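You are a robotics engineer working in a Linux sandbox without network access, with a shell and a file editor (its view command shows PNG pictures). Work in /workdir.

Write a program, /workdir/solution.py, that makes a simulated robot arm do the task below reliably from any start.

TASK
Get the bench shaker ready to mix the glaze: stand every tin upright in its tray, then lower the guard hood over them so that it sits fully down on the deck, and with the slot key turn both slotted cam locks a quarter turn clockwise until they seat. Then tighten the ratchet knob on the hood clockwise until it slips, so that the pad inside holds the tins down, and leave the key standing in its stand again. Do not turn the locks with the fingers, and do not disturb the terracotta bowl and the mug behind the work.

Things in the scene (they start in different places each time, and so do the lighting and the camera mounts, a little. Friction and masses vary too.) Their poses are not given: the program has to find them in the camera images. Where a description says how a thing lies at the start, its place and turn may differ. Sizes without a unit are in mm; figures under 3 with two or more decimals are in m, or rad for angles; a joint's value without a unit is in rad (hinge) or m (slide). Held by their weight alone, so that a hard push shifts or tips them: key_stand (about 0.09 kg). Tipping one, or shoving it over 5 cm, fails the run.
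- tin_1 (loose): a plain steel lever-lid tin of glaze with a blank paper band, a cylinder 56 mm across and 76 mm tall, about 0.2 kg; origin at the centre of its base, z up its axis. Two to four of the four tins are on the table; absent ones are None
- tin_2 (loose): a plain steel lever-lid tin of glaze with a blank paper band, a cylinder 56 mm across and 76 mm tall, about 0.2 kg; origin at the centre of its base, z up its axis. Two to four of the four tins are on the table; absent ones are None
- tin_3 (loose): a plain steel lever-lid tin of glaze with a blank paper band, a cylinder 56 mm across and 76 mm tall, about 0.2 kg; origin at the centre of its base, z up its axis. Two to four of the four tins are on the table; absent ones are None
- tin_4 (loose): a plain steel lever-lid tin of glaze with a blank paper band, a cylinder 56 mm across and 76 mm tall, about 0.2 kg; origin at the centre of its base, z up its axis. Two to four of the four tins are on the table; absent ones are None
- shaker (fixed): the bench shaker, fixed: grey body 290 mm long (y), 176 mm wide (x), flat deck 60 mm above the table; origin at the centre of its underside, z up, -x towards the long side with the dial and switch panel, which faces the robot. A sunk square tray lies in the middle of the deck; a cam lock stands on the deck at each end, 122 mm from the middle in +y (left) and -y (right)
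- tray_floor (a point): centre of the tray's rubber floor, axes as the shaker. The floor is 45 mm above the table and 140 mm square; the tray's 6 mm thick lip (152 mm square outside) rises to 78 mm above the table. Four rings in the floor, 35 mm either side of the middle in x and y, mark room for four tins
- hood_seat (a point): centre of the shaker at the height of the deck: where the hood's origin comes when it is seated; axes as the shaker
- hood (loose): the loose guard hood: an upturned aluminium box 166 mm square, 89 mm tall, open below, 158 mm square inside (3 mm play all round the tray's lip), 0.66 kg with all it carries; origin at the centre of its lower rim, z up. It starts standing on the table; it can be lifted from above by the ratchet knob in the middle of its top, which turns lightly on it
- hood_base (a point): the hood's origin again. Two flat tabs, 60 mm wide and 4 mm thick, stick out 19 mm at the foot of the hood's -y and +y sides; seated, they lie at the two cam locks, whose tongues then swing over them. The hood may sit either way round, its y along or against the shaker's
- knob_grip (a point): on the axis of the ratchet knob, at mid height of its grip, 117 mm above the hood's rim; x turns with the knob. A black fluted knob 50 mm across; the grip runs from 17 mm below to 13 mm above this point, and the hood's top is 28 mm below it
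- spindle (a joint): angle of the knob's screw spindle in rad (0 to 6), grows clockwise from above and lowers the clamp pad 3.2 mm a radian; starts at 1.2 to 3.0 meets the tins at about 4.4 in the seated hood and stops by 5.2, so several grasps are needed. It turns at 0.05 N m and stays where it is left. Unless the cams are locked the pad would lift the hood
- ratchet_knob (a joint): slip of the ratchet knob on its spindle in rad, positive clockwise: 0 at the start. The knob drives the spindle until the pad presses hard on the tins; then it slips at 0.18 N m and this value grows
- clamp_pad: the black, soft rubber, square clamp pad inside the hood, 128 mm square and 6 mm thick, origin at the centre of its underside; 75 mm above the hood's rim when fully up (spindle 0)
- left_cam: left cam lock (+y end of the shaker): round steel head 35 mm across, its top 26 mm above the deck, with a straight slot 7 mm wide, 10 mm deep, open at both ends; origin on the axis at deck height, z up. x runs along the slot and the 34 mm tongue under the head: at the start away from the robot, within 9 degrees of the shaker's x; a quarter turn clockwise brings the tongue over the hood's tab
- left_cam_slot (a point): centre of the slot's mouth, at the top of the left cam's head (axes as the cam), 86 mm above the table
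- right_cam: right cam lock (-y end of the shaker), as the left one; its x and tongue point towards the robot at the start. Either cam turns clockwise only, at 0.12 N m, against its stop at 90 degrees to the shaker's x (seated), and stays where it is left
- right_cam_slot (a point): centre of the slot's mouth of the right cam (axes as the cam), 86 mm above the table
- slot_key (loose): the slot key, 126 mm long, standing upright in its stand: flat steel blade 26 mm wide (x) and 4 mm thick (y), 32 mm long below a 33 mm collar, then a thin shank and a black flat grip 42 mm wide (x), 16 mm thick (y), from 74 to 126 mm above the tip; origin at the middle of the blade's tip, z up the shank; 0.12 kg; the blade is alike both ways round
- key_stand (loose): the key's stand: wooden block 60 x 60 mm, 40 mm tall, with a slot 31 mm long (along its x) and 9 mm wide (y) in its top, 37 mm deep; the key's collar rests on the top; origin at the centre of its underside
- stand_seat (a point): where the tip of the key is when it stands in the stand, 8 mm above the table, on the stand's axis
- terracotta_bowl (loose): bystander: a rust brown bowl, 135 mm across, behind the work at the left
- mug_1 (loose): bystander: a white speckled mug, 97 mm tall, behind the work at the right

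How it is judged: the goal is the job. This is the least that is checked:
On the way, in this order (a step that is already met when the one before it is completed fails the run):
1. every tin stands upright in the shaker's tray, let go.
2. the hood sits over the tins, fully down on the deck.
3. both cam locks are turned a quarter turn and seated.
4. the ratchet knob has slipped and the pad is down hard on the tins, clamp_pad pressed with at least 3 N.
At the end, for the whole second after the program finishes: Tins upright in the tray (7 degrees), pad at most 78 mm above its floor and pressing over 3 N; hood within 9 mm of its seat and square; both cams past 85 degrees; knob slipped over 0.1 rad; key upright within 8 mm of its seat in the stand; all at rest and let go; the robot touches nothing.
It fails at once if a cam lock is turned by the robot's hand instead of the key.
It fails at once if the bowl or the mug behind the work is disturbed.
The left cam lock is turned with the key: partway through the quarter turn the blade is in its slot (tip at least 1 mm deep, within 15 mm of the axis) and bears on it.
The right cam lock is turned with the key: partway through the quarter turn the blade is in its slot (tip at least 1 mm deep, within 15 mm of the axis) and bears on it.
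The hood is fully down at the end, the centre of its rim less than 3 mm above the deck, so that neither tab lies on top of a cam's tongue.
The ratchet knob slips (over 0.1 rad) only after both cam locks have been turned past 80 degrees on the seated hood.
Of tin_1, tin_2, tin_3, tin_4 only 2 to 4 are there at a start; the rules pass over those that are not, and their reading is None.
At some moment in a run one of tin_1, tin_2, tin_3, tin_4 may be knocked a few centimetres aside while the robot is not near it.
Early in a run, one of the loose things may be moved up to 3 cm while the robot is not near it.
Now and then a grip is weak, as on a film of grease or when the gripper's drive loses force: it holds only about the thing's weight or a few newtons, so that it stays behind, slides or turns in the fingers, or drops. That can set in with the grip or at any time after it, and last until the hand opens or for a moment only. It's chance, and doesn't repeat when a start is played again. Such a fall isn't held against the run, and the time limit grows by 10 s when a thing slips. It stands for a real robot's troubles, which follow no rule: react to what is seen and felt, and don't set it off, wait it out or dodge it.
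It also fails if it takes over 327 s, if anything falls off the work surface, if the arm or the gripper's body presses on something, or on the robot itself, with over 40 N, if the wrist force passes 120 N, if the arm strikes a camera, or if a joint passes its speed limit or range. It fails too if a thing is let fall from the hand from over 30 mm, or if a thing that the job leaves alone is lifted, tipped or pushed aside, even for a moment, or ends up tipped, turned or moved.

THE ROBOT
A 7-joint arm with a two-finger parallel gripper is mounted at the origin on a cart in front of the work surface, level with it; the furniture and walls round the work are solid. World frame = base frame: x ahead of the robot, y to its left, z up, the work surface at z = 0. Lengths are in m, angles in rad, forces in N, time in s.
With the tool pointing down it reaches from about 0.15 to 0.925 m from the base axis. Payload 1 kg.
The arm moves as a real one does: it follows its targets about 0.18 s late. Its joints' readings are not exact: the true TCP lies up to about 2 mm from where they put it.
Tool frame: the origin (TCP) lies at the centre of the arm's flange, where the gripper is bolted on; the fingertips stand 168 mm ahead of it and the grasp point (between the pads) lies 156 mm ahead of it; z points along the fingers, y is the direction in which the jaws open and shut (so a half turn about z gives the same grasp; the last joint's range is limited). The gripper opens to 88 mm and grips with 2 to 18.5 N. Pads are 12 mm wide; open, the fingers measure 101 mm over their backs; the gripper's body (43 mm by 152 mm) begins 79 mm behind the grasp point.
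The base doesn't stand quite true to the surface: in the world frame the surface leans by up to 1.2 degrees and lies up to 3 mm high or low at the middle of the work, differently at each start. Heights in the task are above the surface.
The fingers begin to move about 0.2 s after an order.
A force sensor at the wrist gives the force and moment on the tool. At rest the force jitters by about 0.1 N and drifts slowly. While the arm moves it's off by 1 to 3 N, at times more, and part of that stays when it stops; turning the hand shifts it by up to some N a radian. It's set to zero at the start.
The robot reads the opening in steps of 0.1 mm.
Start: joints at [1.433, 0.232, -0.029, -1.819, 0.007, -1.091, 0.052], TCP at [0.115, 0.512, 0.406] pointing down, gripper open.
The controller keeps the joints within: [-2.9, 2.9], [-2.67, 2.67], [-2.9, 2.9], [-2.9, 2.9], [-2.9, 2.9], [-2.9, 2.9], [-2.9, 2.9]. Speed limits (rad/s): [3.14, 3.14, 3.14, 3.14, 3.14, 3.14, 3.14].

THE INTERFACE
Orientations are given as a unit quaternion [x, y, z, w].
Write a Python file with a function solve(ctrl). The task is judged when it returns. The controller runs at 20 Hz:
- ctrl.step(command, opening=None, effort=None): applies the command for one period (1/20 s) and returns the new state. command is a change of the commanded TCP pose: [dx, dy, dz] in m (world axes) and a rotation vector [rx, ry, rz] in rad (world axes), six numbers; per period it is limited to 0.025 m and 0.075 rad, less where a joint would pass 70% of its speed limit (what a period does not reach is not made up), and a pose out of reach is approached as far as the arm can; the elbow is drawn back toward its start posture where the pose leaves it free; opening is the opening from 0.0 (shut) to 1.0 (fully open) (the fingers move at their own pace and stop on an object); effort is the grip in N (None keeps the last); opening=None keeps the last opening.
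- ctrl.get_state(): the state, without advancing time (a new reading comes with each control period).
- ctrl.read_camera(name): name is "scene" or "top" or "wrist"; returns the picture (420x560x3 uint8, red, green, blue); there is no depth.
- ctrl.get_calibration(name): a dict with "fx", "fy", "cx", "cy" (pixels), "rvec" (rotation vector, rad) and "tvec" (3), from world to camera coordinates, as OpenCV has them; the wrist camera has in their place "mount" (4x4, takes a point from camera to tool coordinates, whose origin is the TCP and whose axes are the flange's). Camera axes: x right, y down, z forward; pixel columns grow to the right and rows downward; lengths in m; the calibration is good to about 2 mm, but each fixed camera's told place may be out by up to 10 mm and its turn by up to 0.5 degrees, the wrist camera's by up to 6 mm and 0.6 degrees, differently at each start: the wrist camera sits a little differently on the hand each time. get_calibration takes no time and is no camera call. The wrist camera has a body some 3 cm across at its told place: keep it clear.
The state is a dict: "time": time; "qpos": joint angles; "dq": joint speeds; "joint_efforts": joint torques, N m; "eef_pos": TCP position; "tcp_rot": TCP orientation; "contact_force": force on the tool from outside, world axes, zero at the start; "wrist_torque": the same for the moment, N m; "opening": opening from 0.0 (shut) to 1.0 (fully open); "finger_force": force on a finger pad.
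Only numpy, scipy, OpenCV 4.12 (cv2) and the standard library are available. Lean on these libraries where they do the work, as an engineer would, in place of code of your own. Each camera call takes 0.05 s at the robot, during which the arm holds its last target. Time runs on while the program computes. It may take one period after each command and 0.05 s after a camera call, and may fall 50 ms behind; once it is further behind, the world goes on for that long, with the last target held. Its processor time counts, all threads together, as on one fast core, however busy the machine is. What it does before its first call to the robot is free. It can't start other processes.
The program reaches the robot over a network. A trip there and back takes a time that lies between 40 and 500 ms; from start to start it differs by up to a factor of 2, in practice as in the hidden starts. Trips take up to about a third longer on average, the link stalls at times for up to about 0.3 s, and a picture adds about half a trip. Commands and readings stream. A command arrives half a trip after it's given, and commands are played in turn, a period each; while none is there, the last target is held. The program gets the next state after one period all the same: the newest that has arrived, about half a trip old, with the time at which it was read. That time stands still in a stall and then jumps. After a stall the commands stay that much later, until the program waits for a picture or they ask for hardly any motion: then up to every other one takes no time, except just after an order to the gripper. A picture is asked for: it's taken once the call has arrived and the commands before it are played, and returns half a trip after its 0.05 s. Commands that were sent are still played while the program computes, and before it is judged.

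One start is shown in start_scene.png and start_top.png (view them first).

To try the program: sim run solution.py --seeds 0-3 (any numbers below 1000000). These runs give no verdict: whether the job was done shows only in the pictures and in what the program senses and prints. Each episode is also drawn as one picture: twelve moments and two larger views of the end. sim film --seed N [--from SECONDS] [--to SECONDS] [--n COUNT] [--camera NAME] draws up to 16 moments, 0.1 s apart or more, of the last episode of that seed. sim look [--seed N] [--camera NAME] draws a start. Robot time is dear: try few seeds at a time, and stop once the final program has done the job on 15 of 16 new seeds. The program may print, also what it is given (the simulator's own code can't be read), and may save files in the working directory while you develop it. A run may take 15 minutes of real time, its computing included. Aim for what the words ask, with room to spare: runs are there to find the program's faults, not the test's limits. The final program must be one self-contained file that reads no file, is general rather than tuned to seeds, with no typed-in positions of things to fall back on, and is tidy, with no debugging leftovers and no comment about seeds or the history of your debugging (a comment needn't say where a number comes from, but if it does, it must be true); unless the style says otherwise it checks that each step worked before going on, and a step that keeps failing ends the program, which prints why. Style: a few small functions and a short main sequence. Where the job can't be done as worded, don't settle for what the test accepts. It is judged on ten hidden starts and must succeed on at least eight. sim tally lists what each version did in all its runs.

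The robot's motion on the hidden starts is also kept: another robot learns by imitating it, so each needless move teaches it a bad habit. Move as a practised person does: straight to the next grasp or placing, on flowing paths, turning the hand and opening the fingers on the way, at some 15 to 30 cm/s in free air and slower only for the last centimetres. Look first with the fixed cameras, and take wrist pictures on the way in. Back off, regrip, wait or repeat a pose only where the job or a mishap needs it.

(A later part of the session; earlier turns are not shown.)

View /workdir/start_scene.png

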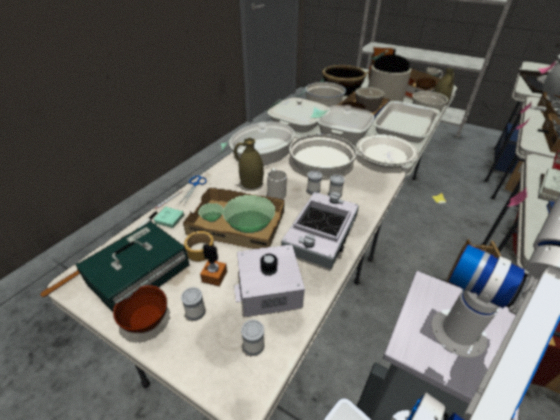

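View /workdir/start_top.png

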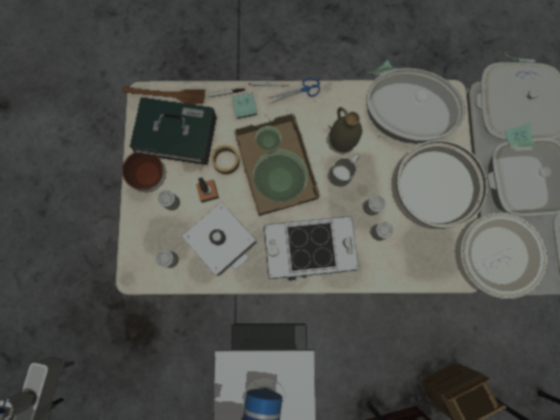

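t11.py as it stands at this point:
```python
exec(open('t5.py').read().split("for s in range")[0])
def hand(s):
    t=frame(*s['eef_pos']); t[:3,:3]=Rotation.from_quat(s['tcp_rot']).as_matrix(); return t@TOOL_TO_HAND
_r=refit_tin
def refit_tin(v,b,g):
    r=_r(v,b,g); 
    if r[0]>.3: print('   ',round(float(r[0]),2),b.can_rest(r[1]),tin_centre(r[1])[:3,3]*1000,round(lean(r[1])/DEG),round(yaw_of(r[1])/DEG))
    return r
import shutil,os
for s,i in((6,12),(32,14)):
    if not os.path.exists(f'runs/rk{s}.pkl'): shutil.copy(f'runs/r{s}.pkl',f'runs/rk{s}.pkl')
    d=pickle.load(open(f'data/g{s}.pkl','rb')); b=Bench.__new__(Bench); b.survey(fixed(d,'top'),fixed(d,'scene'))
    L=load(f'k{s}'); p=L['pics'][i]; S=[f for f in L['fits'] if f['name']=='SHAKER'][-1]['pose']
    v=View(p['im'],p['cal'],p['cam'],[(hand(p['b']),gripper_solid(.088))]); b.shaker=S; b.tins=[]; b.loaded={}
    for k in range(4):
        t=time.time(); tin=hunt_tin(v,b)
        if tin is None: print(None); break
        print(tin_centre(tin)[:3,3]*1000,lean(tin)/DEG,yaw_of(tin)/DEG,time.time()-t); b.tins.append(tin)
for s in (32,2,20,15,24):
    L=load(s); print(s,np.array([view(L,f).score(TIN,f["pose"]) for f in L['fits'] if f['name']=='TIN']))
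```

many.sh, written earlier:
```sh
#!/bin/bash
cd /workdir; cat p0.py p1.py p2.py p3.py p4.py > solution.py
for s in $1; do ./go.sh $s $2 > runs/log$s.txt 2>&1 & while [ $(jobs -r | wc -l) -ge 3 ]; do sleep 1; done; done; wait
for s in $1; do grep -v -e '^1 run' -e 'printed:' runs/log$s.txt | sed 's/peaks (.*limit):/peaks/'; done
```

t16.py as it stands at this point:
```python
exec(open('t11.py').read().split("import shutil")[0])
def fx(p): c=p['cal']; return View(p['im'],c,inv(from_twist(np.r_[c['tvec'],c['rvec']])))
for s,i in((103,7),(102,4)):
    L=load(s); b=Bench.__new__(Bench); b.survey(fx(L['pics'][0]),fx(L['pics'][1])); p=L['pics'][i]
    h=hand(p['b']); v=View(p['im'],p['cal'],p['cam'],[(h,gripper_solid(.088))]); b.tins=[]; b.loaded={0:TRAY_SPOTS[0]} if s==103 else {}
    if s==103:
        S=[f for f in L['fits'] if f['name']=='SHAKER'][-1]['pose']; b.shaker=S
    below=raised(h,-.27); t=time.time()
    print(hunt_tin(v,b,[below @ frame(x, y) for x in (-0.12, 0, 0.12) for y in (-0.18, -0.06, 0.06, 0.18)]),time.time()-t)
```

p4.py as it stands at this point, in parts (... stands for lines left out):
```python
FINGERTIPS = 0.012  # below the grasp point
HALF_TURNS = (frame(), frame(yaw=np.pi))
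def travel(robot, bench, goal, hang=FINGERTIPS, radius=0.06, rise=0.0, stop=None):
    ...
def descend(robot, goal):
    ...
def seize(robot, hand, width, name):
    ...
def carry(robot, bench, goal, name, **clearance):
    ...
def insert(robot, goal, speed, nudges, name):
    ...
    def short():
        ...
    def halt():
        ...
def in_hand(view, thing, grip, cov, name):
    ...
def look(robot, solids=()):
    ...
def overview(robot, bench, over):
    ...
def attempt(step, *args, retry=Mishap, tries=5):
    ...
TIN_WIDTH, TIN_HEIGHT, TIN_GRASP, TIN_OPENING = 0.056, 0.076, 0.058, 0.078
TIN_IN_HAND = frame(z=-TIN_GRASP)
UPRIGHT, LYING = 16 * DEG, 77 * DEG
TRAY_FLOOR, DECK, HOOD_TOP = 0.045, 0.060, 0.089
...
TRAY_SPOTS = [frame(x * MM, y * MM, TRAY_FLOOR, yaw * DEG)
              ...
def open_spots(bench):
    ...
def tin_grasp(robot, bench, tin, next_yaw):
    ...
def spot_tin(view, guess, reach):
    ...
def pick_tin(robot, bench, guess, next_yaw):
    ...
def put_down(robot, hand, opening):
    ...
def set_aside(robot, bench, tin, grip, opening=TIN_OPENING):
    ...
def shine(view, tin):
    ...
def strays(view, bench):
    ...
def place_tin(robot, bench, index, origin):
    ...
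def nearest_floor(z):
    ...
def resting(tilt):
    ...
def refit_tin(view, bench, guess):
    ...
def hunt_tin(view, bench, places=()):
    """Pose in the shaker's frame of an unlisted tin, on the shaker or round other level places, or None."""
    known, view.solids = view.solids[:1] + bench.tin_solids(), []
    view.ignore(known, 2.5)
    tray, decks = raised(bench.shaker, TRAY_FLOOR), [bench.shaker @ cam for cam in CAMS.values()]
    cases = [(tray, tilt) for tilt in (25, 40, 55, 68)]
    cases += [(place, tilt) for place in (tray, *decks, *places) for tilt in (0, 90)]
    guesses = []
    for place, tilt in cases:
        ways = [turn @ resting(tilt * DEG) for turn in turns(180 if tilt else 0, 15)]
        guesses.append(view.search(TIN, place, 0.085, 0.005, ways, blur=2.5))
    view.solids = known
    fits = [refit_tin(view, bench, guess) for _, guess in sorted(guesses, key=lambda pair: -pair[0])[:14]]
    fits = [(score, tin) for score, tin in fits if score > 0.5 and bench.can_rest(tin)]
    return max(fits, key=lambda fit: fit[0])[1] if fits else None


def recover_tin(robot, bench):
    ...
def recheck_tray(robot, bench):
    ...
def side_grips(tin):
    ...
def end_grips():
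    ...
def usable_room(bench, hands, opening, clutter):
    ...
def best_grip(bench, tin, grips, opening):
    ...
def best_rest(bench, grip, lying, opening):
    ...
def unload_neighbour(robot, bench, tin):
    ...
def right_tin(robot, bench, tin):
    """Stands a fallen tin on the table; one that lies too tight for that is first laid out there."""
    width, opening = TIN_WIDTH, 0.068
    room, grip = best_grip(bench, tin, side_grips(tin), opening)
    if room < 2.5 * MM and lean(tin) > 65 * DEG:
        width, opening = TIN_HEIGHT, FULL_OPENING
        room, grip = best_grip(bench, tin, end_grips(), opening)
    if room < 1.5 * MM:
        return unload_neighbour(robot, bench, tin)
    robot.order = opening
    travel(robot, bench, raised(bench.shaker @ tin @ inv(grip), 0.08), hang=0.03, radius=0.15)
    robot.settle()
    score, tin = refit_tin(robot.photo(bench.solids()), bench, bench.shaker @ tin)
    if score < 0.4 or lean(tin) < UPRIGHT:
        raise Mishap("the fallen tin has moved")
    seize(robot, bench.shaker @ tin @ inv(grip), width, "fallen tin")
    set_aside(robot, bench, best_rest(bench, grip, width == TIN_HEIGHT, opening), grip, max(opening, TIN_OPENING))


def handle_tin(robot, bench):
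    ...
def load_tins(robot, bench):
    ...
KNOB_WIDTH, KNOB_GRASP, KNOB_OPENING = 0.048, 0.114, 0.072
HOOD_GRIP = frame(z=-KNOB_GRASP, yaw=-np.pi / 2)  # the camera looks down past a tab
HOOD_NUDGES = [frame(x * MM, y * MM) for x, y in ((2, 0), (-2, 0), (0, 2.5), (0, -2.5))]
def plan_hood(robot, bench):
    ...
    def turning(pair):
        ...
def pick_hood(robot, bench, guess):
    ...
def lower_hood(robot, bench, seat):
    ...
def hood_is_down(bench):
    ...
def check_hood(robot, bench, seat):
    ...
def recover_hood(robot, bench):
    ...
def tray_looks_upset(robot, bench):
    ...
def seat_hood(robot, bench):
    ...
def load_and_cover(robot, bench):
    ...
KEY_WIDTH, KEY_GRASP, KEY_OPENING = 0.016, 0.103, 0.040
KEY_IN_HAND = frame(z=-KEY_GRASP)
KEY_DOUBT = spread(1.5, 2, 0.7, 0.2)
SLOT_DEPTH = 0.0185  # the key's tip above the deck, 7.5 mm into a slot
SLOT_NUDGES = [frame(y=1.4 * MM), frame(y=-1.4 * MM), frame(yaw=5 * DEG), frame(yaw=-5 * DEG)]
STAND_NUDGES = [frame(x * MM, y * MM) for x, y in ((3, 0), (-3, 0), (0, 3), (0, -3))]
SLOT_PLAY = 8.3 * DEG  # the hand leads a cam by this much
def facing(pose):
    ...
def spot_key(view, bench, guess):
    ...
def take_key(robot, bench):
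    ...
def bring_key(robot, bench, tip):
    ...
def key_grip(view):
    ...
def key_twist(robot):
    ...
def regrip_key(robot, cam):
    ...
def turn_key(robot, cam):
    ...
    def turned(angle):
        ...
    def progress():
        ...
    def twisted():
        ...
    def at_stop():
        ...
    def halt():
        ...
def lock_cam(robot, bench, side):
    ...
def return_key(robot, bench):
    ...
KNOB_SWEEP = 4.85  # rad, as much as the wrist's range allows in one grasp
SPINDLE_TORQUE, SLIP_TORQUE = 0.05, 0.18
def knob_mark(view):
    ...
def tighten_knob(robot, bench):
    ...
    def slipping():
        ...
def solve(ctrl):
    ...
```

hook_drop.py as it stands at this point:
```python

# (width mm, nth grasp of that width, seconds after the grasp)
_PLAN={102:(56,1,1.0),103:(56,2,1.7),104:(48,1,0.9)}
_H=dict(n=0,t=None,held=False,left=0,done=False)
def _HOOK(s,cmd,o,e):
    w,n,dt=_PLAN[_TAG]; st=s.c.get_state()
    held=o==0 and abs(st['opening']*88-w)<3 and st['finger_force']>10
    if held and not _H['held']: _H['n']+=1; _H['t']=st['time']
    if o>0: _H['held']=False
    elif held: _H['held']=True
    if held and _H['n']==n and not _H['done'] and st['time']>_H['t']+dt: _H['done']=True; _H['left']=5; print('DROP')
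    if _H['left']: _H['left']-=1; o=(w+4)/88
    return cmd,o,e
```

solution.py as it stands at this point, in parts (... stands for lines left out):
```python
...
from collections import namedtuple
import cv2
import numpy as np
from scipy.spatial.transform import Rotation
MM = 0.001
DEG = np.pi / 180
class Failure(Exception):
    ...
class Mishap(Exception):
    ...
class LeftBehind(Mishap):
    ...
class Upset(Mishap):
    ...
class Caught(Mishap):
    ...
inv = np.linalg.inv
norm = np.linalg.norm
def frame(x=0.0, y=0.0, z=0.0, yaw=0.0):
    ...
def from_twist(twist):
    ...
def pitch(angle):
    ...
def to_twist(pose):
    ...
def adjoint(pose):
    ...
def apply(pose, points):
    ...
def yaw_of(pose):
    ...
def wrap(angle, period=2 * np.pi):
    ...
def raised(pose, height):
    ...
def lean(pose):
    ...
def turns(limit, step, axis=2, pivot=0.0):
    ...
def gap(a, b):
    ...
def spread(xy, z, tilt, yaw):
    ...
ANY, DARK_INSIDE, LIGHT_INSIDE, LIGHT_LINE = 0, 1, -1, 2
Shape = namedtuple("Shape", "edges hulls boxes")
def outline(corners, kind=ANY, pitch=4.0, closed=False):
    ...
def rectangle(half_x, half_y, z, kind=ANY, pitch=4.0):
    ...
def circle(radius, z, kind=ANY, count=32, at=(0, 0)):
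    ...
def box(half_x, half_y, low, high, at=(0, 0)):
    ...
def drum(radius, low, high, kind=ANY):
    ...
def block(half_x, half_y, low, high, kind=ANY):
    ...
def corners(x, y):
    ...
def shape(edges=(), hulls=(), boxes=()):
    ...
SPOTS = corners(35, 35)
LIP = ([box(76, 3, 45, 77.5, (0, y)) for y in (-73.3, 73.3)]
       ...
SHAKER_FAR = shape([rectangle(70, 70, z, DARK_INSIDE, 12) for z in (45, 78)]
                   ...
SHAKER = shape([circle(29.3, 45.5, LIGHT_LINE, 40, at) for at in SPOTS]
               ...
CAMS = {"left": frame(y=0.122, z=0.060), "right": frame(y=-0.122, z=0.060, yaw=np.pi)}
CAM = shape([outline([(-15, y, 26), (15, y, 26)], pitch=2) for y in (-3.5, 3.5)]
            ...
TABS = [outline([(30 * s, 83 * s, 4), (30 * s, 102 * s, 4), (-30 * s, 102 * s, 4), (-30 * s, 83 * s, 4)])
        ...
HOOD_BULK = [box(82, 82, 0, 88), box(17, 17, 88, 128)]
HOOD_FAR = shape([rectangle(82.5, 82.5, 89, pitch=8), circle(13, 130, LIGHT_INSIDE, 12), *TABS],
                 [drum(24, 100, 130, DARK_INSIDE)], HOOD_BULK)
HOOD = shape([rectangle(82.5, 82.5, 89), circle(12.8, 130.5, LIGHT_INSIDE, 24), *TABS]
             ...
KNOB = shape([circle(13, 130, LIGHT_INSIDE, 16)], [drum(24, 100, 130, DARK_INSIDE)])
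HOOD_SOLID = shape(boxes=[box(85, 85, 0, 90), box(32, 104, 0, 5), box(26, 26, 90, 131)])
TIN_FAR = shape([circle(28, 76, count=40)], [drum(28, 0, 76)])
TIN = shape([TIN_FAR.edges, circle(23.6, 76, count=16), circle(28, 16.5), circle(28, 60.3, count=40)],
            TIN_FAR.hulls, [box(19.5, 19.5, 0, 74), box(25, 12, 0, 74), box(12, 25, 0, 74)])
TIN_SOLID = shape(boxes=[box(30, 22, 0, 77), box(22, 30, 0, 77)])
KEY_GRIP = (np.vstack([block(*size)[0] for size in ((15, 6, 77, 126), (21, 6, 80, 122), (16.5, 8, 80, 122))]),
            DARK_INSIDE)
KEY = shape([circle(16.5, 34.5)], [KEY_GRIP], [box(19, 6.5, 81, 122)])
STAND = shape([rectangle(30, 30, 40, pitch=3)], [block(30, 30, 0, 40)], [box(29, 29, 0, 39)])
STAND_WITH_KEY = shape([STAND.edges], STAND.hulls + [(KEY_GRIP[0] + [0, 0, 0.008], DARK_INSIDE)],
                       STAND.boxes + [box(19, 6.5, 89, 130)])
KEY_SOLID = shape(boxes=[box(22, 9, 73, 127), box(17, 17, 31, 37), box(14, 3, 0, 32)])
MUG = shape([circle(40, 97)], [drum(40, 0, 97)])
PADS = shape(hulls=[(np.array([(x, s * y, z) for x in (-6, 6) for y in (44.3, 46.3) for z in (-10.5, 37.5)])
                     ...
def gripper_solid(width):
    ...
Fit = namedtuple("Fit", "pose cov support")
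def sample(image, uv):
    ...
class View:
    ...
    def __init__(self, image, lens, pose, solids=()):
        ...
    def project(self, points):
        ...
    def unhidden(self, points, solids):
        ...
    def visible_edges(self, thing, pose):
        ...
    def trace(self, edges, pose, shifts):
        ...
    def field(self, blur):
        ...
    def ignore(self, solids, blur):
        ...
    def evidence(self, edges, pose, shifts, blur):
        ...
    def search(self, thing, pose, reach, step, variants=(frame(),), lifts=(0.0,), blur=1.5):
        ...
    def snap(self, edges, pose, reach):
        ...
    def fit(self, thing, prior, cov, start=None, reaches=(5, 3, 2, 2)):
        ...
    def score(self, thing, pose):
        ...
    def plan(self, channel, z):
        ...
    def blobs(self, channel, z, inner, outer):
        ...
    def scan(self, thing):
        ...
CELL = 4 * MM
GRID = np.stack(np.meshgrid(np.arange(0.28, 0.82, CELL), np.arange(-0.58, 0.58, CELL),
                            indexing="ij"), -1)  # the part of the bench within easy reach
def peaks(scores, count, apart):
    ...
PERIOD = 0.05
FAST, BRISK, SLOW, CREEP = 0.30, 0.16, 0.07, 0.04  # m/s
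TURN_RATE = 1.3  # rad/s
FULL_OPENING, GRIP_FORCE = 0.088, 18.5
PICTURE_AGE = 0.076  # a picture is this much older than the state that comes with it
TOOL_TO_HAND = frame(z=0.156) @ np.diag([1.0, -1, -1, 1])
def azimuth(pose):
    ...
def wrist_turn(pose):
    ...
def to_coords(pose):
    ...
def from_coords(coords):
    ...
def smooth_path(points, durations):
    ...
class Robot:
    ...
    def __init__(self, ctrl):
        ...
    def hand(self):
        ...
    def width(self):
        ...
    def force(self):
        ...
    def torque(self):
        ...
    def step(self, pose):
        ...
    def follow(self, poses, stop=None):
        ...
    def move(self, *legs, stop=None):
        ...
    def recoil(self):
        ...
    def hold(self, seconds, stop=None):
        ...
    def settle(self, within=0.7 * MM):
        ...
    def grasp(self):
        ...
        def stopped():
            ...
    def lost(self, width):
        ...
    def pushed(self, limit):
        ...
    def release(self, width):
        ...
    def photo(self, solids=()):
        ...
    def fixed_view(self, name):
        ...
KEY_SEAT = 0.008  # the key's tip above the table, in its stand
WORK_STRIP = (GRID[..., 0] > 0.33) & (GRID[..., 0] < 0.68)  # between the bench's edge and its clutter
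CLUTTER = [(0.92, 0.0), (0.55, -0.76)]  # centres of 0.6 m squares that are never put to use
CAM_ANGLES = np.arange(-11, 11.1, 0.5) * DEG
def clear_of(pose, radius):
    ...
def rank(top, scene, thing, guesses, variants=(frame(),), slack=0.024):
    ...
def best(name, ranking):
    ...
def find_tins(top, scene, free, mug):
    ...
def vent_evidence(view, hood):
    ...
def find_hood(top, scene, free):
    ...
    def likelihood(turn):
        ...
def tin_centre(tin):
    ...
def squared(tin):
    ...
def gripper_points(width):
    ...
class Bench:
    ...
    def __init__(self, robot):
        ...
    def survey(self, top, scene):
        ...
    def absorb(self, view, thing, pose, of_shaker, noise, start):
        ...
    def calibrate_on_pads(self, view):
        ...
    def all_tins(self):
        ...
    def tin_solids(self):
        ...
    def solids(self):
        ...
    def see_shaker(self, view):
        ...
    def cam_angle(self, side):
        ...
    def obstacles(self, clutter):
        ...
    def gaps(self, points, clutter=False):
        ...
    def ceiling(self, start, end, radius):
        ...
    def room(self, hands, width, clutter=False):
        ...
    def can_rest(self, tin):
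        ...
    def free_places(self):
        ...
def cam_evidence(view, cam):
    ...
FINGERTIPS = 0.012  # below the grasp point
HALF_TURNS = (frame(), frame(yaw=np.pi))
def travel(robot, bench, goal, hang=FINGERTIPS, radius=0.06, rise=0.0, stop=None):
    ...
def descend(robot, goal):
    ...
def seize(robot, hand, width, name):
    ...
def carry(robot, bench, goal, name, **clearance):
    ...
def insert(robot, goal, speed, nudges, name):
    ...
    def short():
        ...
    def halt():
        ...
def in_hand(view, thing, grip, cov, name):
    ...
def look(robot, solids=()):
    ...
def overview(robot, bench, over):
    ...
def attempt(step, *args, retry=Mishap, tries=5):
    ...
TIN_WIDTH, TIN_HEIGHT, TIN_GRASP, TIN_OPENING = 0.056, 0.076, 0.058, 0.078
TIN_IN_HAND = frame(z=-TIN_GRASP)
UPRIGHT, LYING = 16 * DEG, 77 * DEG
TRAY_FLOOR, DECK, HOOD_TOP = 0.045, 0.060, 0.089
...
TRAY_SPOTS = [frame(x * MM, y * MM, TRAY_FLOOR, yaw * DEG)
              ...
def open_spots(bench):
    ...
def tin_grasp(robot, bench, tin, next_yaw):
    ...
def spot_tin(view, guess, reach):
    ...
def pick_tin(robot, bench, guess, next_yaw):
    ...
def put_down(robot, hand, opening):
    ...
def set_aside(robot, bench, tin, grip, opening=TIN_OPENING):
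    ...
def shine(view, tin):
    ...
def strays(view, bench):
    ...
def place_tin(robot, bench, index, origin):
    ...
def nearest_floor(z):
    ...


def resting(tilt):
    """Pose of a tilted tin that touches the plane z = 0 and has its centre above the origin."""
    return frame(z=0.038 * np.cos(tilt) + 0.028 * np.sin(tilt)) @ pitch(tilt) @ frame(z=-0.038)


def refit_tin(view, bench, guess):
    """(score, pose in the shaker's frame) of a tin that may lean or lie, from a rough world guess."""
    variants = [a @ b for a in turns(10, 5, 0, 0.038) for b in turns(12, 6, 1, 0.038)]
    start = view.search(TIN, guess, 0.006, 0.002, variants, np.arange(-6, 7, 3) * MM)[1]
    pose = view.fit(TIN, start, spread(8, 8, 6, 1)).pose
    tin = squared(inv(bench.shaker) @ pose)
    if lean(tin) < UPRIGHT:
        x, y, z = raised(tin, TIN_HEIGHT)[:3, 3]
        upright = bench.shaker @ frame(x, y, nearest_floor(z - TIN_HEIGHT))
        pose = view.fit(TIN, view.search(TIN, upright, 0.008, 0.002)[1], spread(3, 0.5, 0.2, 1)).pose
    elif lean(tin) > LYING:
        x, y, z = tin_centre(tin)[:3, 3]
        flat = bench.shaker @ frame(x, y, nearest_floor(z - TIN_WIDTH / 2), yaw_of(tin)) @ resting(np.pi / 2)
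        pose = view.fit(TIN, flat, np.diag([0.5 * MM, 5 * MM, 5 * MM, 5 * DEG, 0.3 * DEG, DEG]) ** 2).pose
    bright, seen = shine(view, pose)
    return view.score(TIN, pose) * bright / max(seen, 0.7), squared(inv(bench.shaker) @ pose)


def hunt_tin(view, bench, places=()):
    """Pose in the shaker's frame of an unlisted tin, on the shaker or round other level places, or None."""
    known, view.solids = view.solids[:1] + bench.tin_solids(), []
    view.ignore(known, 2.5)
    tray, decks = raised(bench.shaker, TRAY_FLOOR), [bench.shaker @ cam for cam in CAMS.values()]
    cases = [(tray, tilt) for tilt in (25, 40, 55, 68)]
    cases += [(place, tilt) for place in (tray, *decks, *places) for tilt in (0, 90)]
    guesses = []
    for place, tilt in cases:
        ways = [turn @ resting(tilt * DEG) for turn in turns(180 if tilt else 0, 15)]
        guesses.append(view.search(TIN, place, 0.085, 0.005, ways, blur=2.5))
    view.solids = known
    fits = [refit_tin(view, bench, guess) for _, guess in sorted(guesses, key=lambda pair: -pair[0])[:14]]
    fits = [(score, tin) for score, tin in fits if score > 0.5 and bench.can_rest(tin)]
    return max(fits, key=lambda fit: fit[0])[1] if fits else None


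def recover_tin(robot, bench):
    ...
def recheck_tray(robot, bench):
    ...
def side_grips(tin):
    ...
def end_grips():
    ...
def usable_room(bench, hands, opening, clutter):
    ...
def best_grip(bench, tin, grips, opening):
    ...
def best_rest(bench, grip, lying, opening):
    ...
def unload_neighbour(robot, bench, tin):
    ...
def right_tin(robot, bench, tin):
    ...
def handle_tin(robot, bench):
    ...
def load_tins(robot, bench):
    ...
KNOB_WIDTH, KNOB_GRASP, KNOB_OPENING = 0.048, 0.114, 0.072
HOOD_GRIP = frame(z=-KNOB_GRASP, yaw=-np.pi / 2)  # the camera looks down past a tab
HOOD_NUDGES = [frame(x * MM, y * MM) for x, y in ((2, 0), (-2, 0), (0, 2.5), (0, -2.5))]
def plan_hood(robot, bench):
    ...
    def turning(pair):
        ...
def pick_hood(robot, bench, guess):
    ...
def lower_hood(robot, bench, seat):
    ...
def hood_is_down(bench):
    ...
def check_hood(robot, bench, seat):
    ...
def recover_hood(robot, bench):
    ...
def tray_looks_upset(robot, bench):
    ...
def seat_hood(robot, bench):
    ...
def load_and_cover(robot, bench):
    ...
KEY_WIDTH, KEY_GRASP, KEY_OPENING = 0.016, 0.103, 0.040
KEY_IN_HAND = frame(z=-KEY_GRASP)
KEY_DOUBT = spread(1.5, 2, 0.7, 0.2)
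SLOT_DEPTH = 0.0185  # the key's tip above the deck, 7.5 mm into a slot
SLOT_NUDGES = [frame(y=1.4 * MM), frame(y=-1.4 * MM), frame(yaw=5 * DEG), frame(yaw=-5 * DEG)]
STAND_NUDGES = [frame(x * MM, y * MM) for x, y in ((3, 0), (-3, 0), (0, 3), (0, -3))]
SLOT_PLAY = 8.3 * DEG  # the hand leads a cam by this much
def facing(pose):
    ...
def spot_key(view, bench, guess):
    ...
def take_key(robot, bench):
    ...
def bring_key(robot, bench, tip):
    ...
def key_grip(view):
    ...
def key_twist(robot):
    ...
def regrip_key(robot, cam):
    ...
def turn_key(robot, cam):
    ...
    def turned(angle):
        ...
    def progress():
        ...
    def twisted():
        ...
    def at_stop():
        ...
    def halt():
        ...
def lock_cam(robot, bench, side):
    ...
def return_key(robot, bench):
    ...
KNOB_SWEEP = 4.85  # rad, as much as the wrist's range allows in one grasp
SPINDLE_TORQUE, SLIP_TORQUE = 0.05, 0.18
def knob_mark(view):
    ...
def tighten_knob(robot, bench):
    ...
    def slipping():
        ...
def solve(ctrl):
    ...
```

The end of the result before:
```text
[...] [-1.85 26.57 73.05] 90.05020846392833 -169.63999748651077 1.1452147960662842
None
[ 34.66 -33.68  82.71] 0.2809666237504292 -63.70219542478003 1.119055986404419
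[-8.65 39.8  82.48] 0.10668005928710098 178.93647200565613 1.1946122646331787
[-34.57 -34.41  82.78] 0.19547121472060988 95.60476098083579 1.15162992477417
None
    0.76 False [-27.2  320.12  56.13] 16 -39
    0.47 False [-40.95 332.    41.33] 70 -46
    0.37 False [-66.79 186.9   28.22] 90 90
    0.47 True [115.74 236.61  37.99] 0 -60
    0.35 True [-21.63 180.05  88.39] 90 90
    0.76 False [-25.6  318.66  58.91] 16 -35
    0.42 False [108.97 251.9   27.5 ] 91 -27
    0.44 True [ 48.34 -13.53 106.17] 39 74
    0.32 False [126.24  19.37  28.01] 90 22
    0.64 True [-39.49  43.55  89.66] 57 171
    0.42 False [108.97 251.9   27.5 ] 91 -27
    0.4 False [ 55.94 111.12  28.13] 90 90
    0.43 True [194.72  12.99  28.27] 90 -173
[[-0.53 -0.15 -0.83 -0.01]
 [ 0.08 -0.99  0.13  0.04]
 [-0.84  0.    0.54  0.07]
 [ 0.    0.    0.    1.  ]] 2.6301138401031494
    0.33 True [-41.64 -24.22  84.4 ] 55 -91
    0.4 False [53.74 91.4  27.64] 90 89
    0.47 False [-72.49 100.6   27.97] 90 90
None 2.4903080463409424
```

```bash
cd /workdir && cat >> t16.py <<'E'
    if s==103:
        im=cv2.resize(p['im'],None,fx=3,fy=3,interpolation=cv2.INTER_CUBIC)
        for c,l,y in(((108.97,251.9,27.5),90,-27),((-39.49,43.55,89.66),57,171),((115.74,236.61,37.99),0,0)):
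            P=b.shaker@frame(*np.array(c)*MM,y*DEG)@pitch(l*DEG)@frame(z=-.038); e=v.visible_edges(TIN,P); ev=v.evidence(e,P,np.zeros((1,3)),1.)[0]
            print(len(e),v.score(TIN,P),shine(v,P))
            for u,g in zip(v.project(apply(P,e[:,:3])),ev): cv2.circle(im,tuple(np.round((u+.5)*3-.5).astype(int).tolist()),2,(0,255,0) if g>.5 else (255,0,0),-1)
        save('a.png',im[100:1050,400:1400])
E
python3 t16.py | tail -8
```

View /workdir/a.png

```text
 [ 0.    0.    0.    1.  ]] 2.682197093963623
208 0.4070485 (np.float64(1.0), np.float64(1.0))
147 0.7278327 (np.float64(0.609375), np.float64(0.609375))
207 0.4703745 (np.float64(1.0), np.float64(1.0))
    0.33 True [-41.64 -24.22  84.4 ] 55 -91
    0.4 False [53.74 91.4  27.64] 90 89
    0.47 False [-72.49 100.6   27.97] 90 90
None 2.5897574424743652
```

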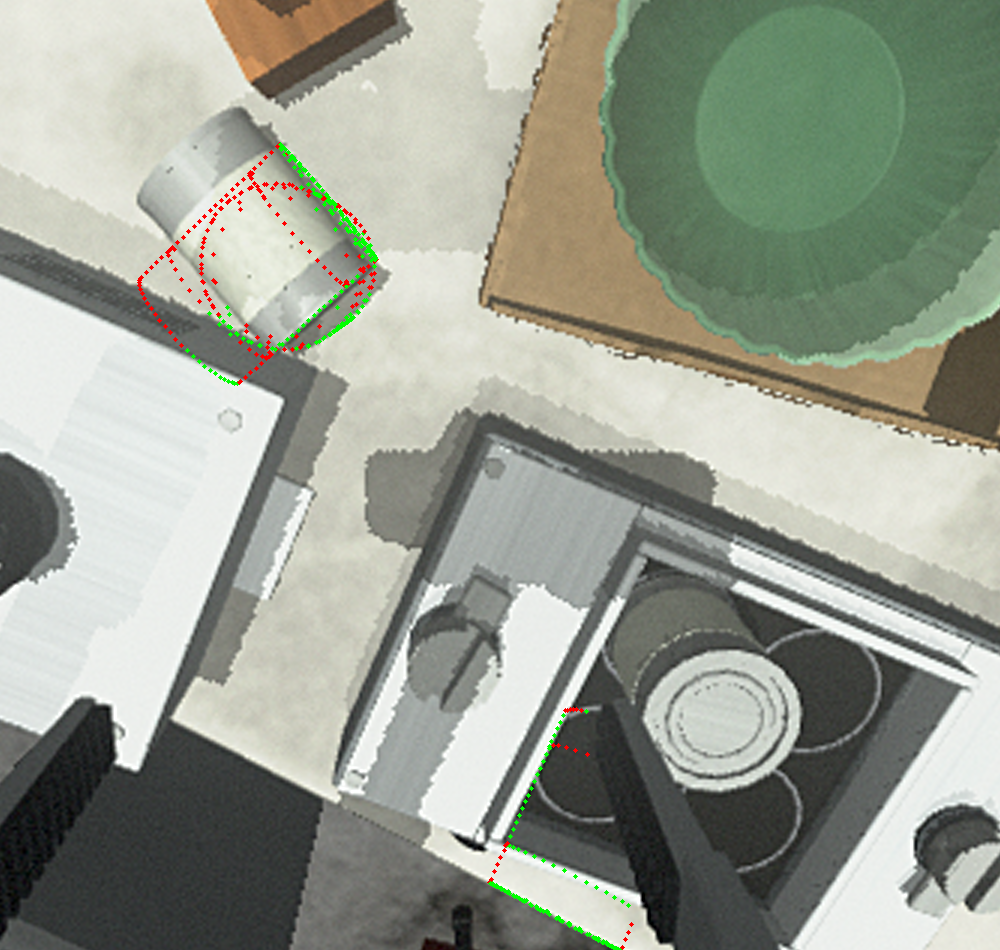

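```bash
cd /workdir && cat > t17.py <<'E'
exec(open('t16.py').read().split("for s,i in")[0])
def banded(view,tin):
    eye=apply(inv(tin),view.pose[:3,3]); a=np.arctan2(eye[1],eye[0])+np.array([-.6,-.3,0,.3,.6])[:,None]
    z=np.array([7,11,24,32,40,48,66,70])*MM
    pts=apply(tin,np.dstack(np.broadcast_arrays(.028*np.cos(a),.028*np.sin(a),z)))
    return np.median(sample(view.blue,view.project(pts)),0)*100
s,i=103,7
L=load(s); b=Bench.__new__(Bench); b.survey(fx(L['pics'][0]),fx(L['pics'][1])); p=L['pics'][i]
h=hand(p['b']); v=View(p['im'],p['cal'],p['cam'],[(h,gripper_solid(.088))]); b.tins=[]; b.loaded={0:TRAY_SPOTS[0]}
S=[f for f in L['fits'] if f['name']=='SHAKER'][-1]['pose']; b.shaker=S
ways=[t@resting(np.pi/2) for t in turns(180,15)]
T2=shape([circle(28,z,count=16) for z in (16.5,57)],TIN.hulls,TIN.boxes)
for th in (TIN,T2):
  for blur in (1.5,2.5):
    for w in ways:
        sc,P=v.search(th,S@frame(.11,.25),.04,.005,[w],blur=blur)
        if sc>.42: print(blur,round(sc,2),tin_centre(inv(S)@P)[:3,3]*1000,round(yaw_of(squared(inv(S)@P))/DEG),banded(v,P))
  print()
L=load('k6'); p=L['pics'][12]; S=[f for f in L['fits'] if f['name']=='SHAKER'][-1]['pose']; v=View(p['im'],p['cal'],p['cam'],[])
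for c,l,y in(((43.79,-37.84,87.59),53.5,-64),((-35.72,-43.03,87.57),54,-157),((-1.85,26.57,73.05),90,-169.6)):
    print(banded(v,S@frame(*np.array(c)*MM,y*DEG)@pitch(l*DEG)@frame(z=-.038)))
E
python3 t17.py
```

```text
1.5 0.54 [120. 255.  28.] -120 [-2.69 -2.62 -4.85 -6.41 -6.43 -6.16 -2.52 -2.23]
1.5 0.44 [110. 250.  28.] -30 [-1.86 -1.83 -6.89 -6.6  -4.83 -4.92 -7.36 -7.43]
1.5 0.44 [120. 255.  28.] 60 [-2.24 -2.53 -6.27 -6.64 -6.94 -6.6  -2.7  -2.51]
2.5 0.52 [120. 255.  28.] -120 [-2.69 -2.62 -4.85 -6.41 -6.43 -6.16 -2.52 -2.23]
2.5 0.51 [110. 250.  28.] -30 [-1.86 -1.83 -6.89 -6.6  -4.83 -4.92 -7.36 -7.43]
2.5 0.45 [120. 255.  28.] 60 [-2.24 -2.53 -6.27 -6.64 -6.94 -6.6  -2.7  -2.51]

1.5 0.52 [120. 255.  28.] -120 [-2.69 -2.62 -4.85 -6.41 -6.43 -6.16 -2.52 -2.23]
1.5 0.52 [120. 255.  28.] 60 [-2.24 -2.53 -6.27 -6.64 -6.94 -6.6  -2.7  -2.51]
2.5 0.54 [120. 255.  28.] -120 [-2.69 -2.62 -4.85 -6.41 -6.43 -6.16 -2.52 -2.23]
2.5 0.53 [120. 255.  28.] 60 [-2.24 -2.53 -6.27 -6.64 -6.94 -6.6  -2.7  -2.51]

[  0.26   0.42 -10.58 -10.55 -10.61 -10.55   0.29   0.04]
[  0.27   0.46 -10.45 -10.31 -10.31 -10.27   0.28   0.18]
[ 0.37  0.38 -7.71 -8.2  -6.43 -7.8   0.51  0.2 ]
```

```bash
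cd /workdir && sed -i 's/z=np.array(\[7,11,24,32,40,48,66,70\])\*MM/z=np.arange(4,73,2)*MM/; s/,0)\*100$/,0).__mul__(100).round().astype(int)/; s/if sc>.42/if sc>.52/' t17.py && python3 t17.py; python3 -c "
import numpy as np; np.set_printoptions(linewidth=200); print(np.arange(4,73,2))"
```

```text
1.5 0.54 [120. 255.  28.] -120 [-3 -3 -3 -3 -3 -2 -2 -4 -5 -5 -5 -5 -7 -7 -6 -7 -7 -6 -6 -7 -7 -7 -6 -6 -6 -6 -5 -5 -4 -3 -3 -3 -2 -2 -2]

1.5 0.52 [120. 255.  28.] -120 [-3 -3 -3 -3 -3 -2 -2 -4 -5 -5 -5 -5 -7 -7 -6 -7 -7 -6 -6 -7 -7 -7 -6 -6 -6 -6 -5 -5 -4 -3 -3 -3 -2 -2 -2]
1.5 0.52 [120. 255.  28.] 60 [-2 -2 -2 -3 -3 -3 -4 -5 -5 -6 -6 -6 -6 -7 -7 -7 -6 -6 -7 -7 -6 -7 -7 -5 -5 -5 -5 -4 -2 -2 -3 -3 -3 -3 -3]
2.5 0.54 [120. 255.  28.] -120 [-3 -3 -3 -3 -3 -2 -2 -4 -5 -5 -5 -5 -7 -7 -6 -7 -7 -6 -6 -7 -7 -7 -6 -6 -6 -6 -5 -5 -4 -3 -3 -3 -2 -2 -2]
2.5 0.53 [120. 255.  28.] 60 [-2 -2 -2 -3 -3 -3 -4 -5 -5 -6 -6 -6 -6 -7 -7 -7 -6 -6 -7 -7 -6 -7 -7 -5 -5 -5 -5 -4 -2 -2 -3 -3 -3 -3 -3]

[  0   0   0   0   1   0  -6 -10 -11 -10 -11 -11 -11 -11 -11 -11 -10 -10 -11 -11 -11 -10 -11 -10 -11 -11 -11 -10  -3   1   0   0   0   0   0]
[  0   0   0   0   1   0  -4  -9 -10 -10 -10 -10  -9 -10 -10 -10 -10 -10 -10 -11 -10 -10 -10 -10 -10 -10 -10 -10  -6   0   0   0   0   0   0]
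[  0   0   0   0   0   0   0  -1  -7  -7  -8  -8  -8  -8  -8  -8  -8  -8  -6  -6  -7  -8  -8  -8  -9  -9 -10  -9  -8   0   1   1   0   0   0]
[ 4  6  8 10 12 14 16 18 20 22 24 26 28 30 32 34 36 38 40 42 44 46 48 50 52 54 56 58 60 62 64 66 68 70 72]
```

```bash
cd /workdir && python3 - <<'E'
p=open('p4.py').read()
p=p.replace('''def refit_tin(''','''def banding(view, bench, tin):
    """From 0 to 1: whether a fallen tin at a world pose would have its cream band between steel ends."""
    if lean(inv(bench.shaker) @ tin) < UPRIGHT:
        return 1.0
    eye = apply(inv(tin), view.pose[:3, 3])
    angles = np.arctan2(eye[1], eye[0]) + np.linspace(-0.6, 0.6, 5)[:, None]
    side = np.dstack(np.broadcast_arrays(28 * np.cos(angles), 28 * np.sin(angles), [8, 68, 26, 38, 50]))
    blue = np.median(sample(view.blue, view.project(apply(tin, side * MM))), 0)
    return np.clip((min(blue[:2]) - max(blue[2:])) / 0.02, 0, 1)


def refit_tin(''')
p=p.replace('''    return view.score(TIN, pose) * bright / max(seen, 0.7), squared(inv(bench.shaker) @ pose)''','''    score = view.score(TIN, pose) * banding(view, bench, pose) * bright / max(seen, 0.7)
    return score, squared(inv(bench.shaker) @ pose)''')
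a=p.index('    guesses = []\n    for place, tilt'); b=p.index('    fits = [(score, tin) for score')
p=p[:a]+'''    guesses = [view.search(TIN, place, 0.085, 0.005, [turn @ resting(tilt * DEG)], blur=2.5)
               for place, tilt in cases for turn in turns(180 if tilt else 0, 15)]
    guesses.sort(key=lambda guess: -guess[0] * banding(view, bench, guess[1]))
    view.solids = known
    fits = [refit_tin(view, bench, guess) for _, guess in guesses[:14]]
'''+p[b:]
open('p4.py','w').write(p)
E
cat p0.py p1.py p2.py p3.py p4.py > solution.py; python3 t11.py | grep -v '^    ' | head -8; python3 t16.py
```

```text
[ 43.83 -37.8   87.63] 53.5248315528748 -64.12189799510216 1.3535761833190918
[-35.72 -43.03  87.57] 53.98974104098861 -157.06041639058586 1.4373779296875
[-1.85 26.58 73.05] 90.04650692286373 -169.69107531801035 1.344780683517456
None
[ 34.66 -33.68  82.71] 0.2809666237504292 -63.70219542478003 0.9237320423126221
[-8.65 39.8  82.48] 0.10668005928710098 178.93647200565613 0.9729716777801514
[-34.59 -34.4   82.77] 0.19658883255512 95.368651736647 1.0242202281951904
None
    0.47 True [115.74 236.61  37.99] 0 -60
    0.38 True [-46.57 176.38  38.02] 0 -99
    0.34 False [ 68.6  119.76  38.06] 0 -74
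    0.35 True [ 69.91 128.23  98.05] 0 -38
    0.44 True [120.35 255.71  28.2 ] 90 63
    0.34 True [160.36 147.21  37.95] 0 27
    0.52 True [120.22 256.05  27.86] 90 -118
    0.43 False [ 44.02 -18.05  37.95] 0 47
    0.52 True [120.23 256.06  27.87] 90 -118
[[ 0.    0.88 -0.47  0.14]
 [ 0.   -0.47 -0.88  0.29]
 [-1.    0.   -0.    0.03]
 [ 0.    0.    0.    1.  ]] 2.753910541534424
208 0.4070485 (np.float64(1.0), np.float64(1.0))
147 0.7278327 (np.float64(0.609375), np.float64(0.609375))
207 0.4703745 (np.float64(1.0), np.float64(1.0))
    0.37 False [ -0.23 113.31  37.88] 0 3
None 2.749478816986084
```

```bash
cd /workdir && python3 - <<'E'
p=open('p4.py').read()
p=p.replace('''    if lean(inv(bench.shaker) @ tin) < UPRIGHT:
        return 1.0''','''    if lean(inv(bench.shaker) @ tin) < UPRIGHT:
        return 0.75  # the band does not show from above, which leaves more doubt''')
p=p.replace('if score > 0.5 and bench.can_rest','if score > 0.4 and bench.can_rest').replace('if score < 0.4 or lean(tin) < UPRIGHT','if score < 0.3 or lean(tin) < UPRIGHT')
open('p4.py','w').write(p)
p=open('hook_drop.py').read()
p=p.replace('_PLAN={102:(56,1,1.0),103:(56,2,1.7),104:(48,1,0.9)}','_PLAN={103:(56,2,1.7),101:(56,2,1.2),100:(56,3,2.2)}')
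p+='''
def seat_hood(robot,bench): raise Failure("dev end")
'''
open('hook_drop.py','w').write(p)
E
./many.sh "103 101 100" hook_drop.py
```

```text
seed 103: ran (39.66 s, 5.52 s of it while the program computed)
  peaks {'wrist_N': 5.59, 'joint_speed': 0.46}
    [ 15.5|6] DROP
    [ 20.2|7] hunt_tin [122.0, 258.0, 28.0, 90, -123]
    [ 20.2|7] handle_tin: the tin slipped from the fingers
    [ 20.2|7] best_grip [np.float64(-0.016133373662365016), [16.0, 0.0, -16.0, 45, -180]]
    [ 20.2|7] best_grip [np.float64(0.009548898655036496), [0.0, 0.0, -10.0, 90, -90]]
    [ 24.2|8] best_rest [460.0, 396.0, 27.0, 90, -51]
    [ 29.0|8] best_grip [np.float64(0.016803847577293373), [1.0, 0.0, -2.0, 30, -180]]
    [ 37.9|10] hunt_tin None
    [ 37.9|10] Stopped: a tin was lost and cannot be made out
    weak: [] 0 cams None
seed 103 drawn, picture: /workdir/pics/film_62_103.png
seed 101: ran (20.92 s, 2.96 s of it while the program computed)
  peaks {'wrist_N': 5.77, 'joint_speed': 0.33}
    [ 14.3|6] DROP
    [ 19.3|7] hunt_tin None
    [ 19.3|7] Stopped: a tin was lost and cannot be made out
    weak: [] 0 cams None
seed 101 drawn, picture: /workdir/pics/film_63_101.png
seed 100: ran (45.03 s, 6.49 s of it while the program computed)
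  peaks {'wrist_N': 5.32, 'joint_speed': 0.57}
    [ 21.8|9] DROP
    [ 26.8|11] hunt_tin [-39.0, 8.0, 73.0, 90, -87]
    [ 26.8|11] handle_tin: the tin is not seen in the hand
    [ 26.8|11] best_grip [np.float64(-0.002512005837044762), [-11.0, 0.0, -25.0, 30, 0]]
    [ 26.8|11] best_grip [np.float64(0.011555666088030925), [0.0, 0.0, -10.0, 90, -90]]
    [ 30.3|12] best_rest [512.0, 396.0, 26.0, 90, -71]
    [ 34.8|12] best_grip [np.float64(0.007760930650348913), [1.0, 0.0, -7.0, 45, -180]]
    [ 43.4|14] hunt_tin None
    [ 43.4|14] Stopped: a tin was lost and cannot be made out
    weak: [] 0 cams None
seed 100 drawn, picture: /workdir/pics/film_64_100.png
```

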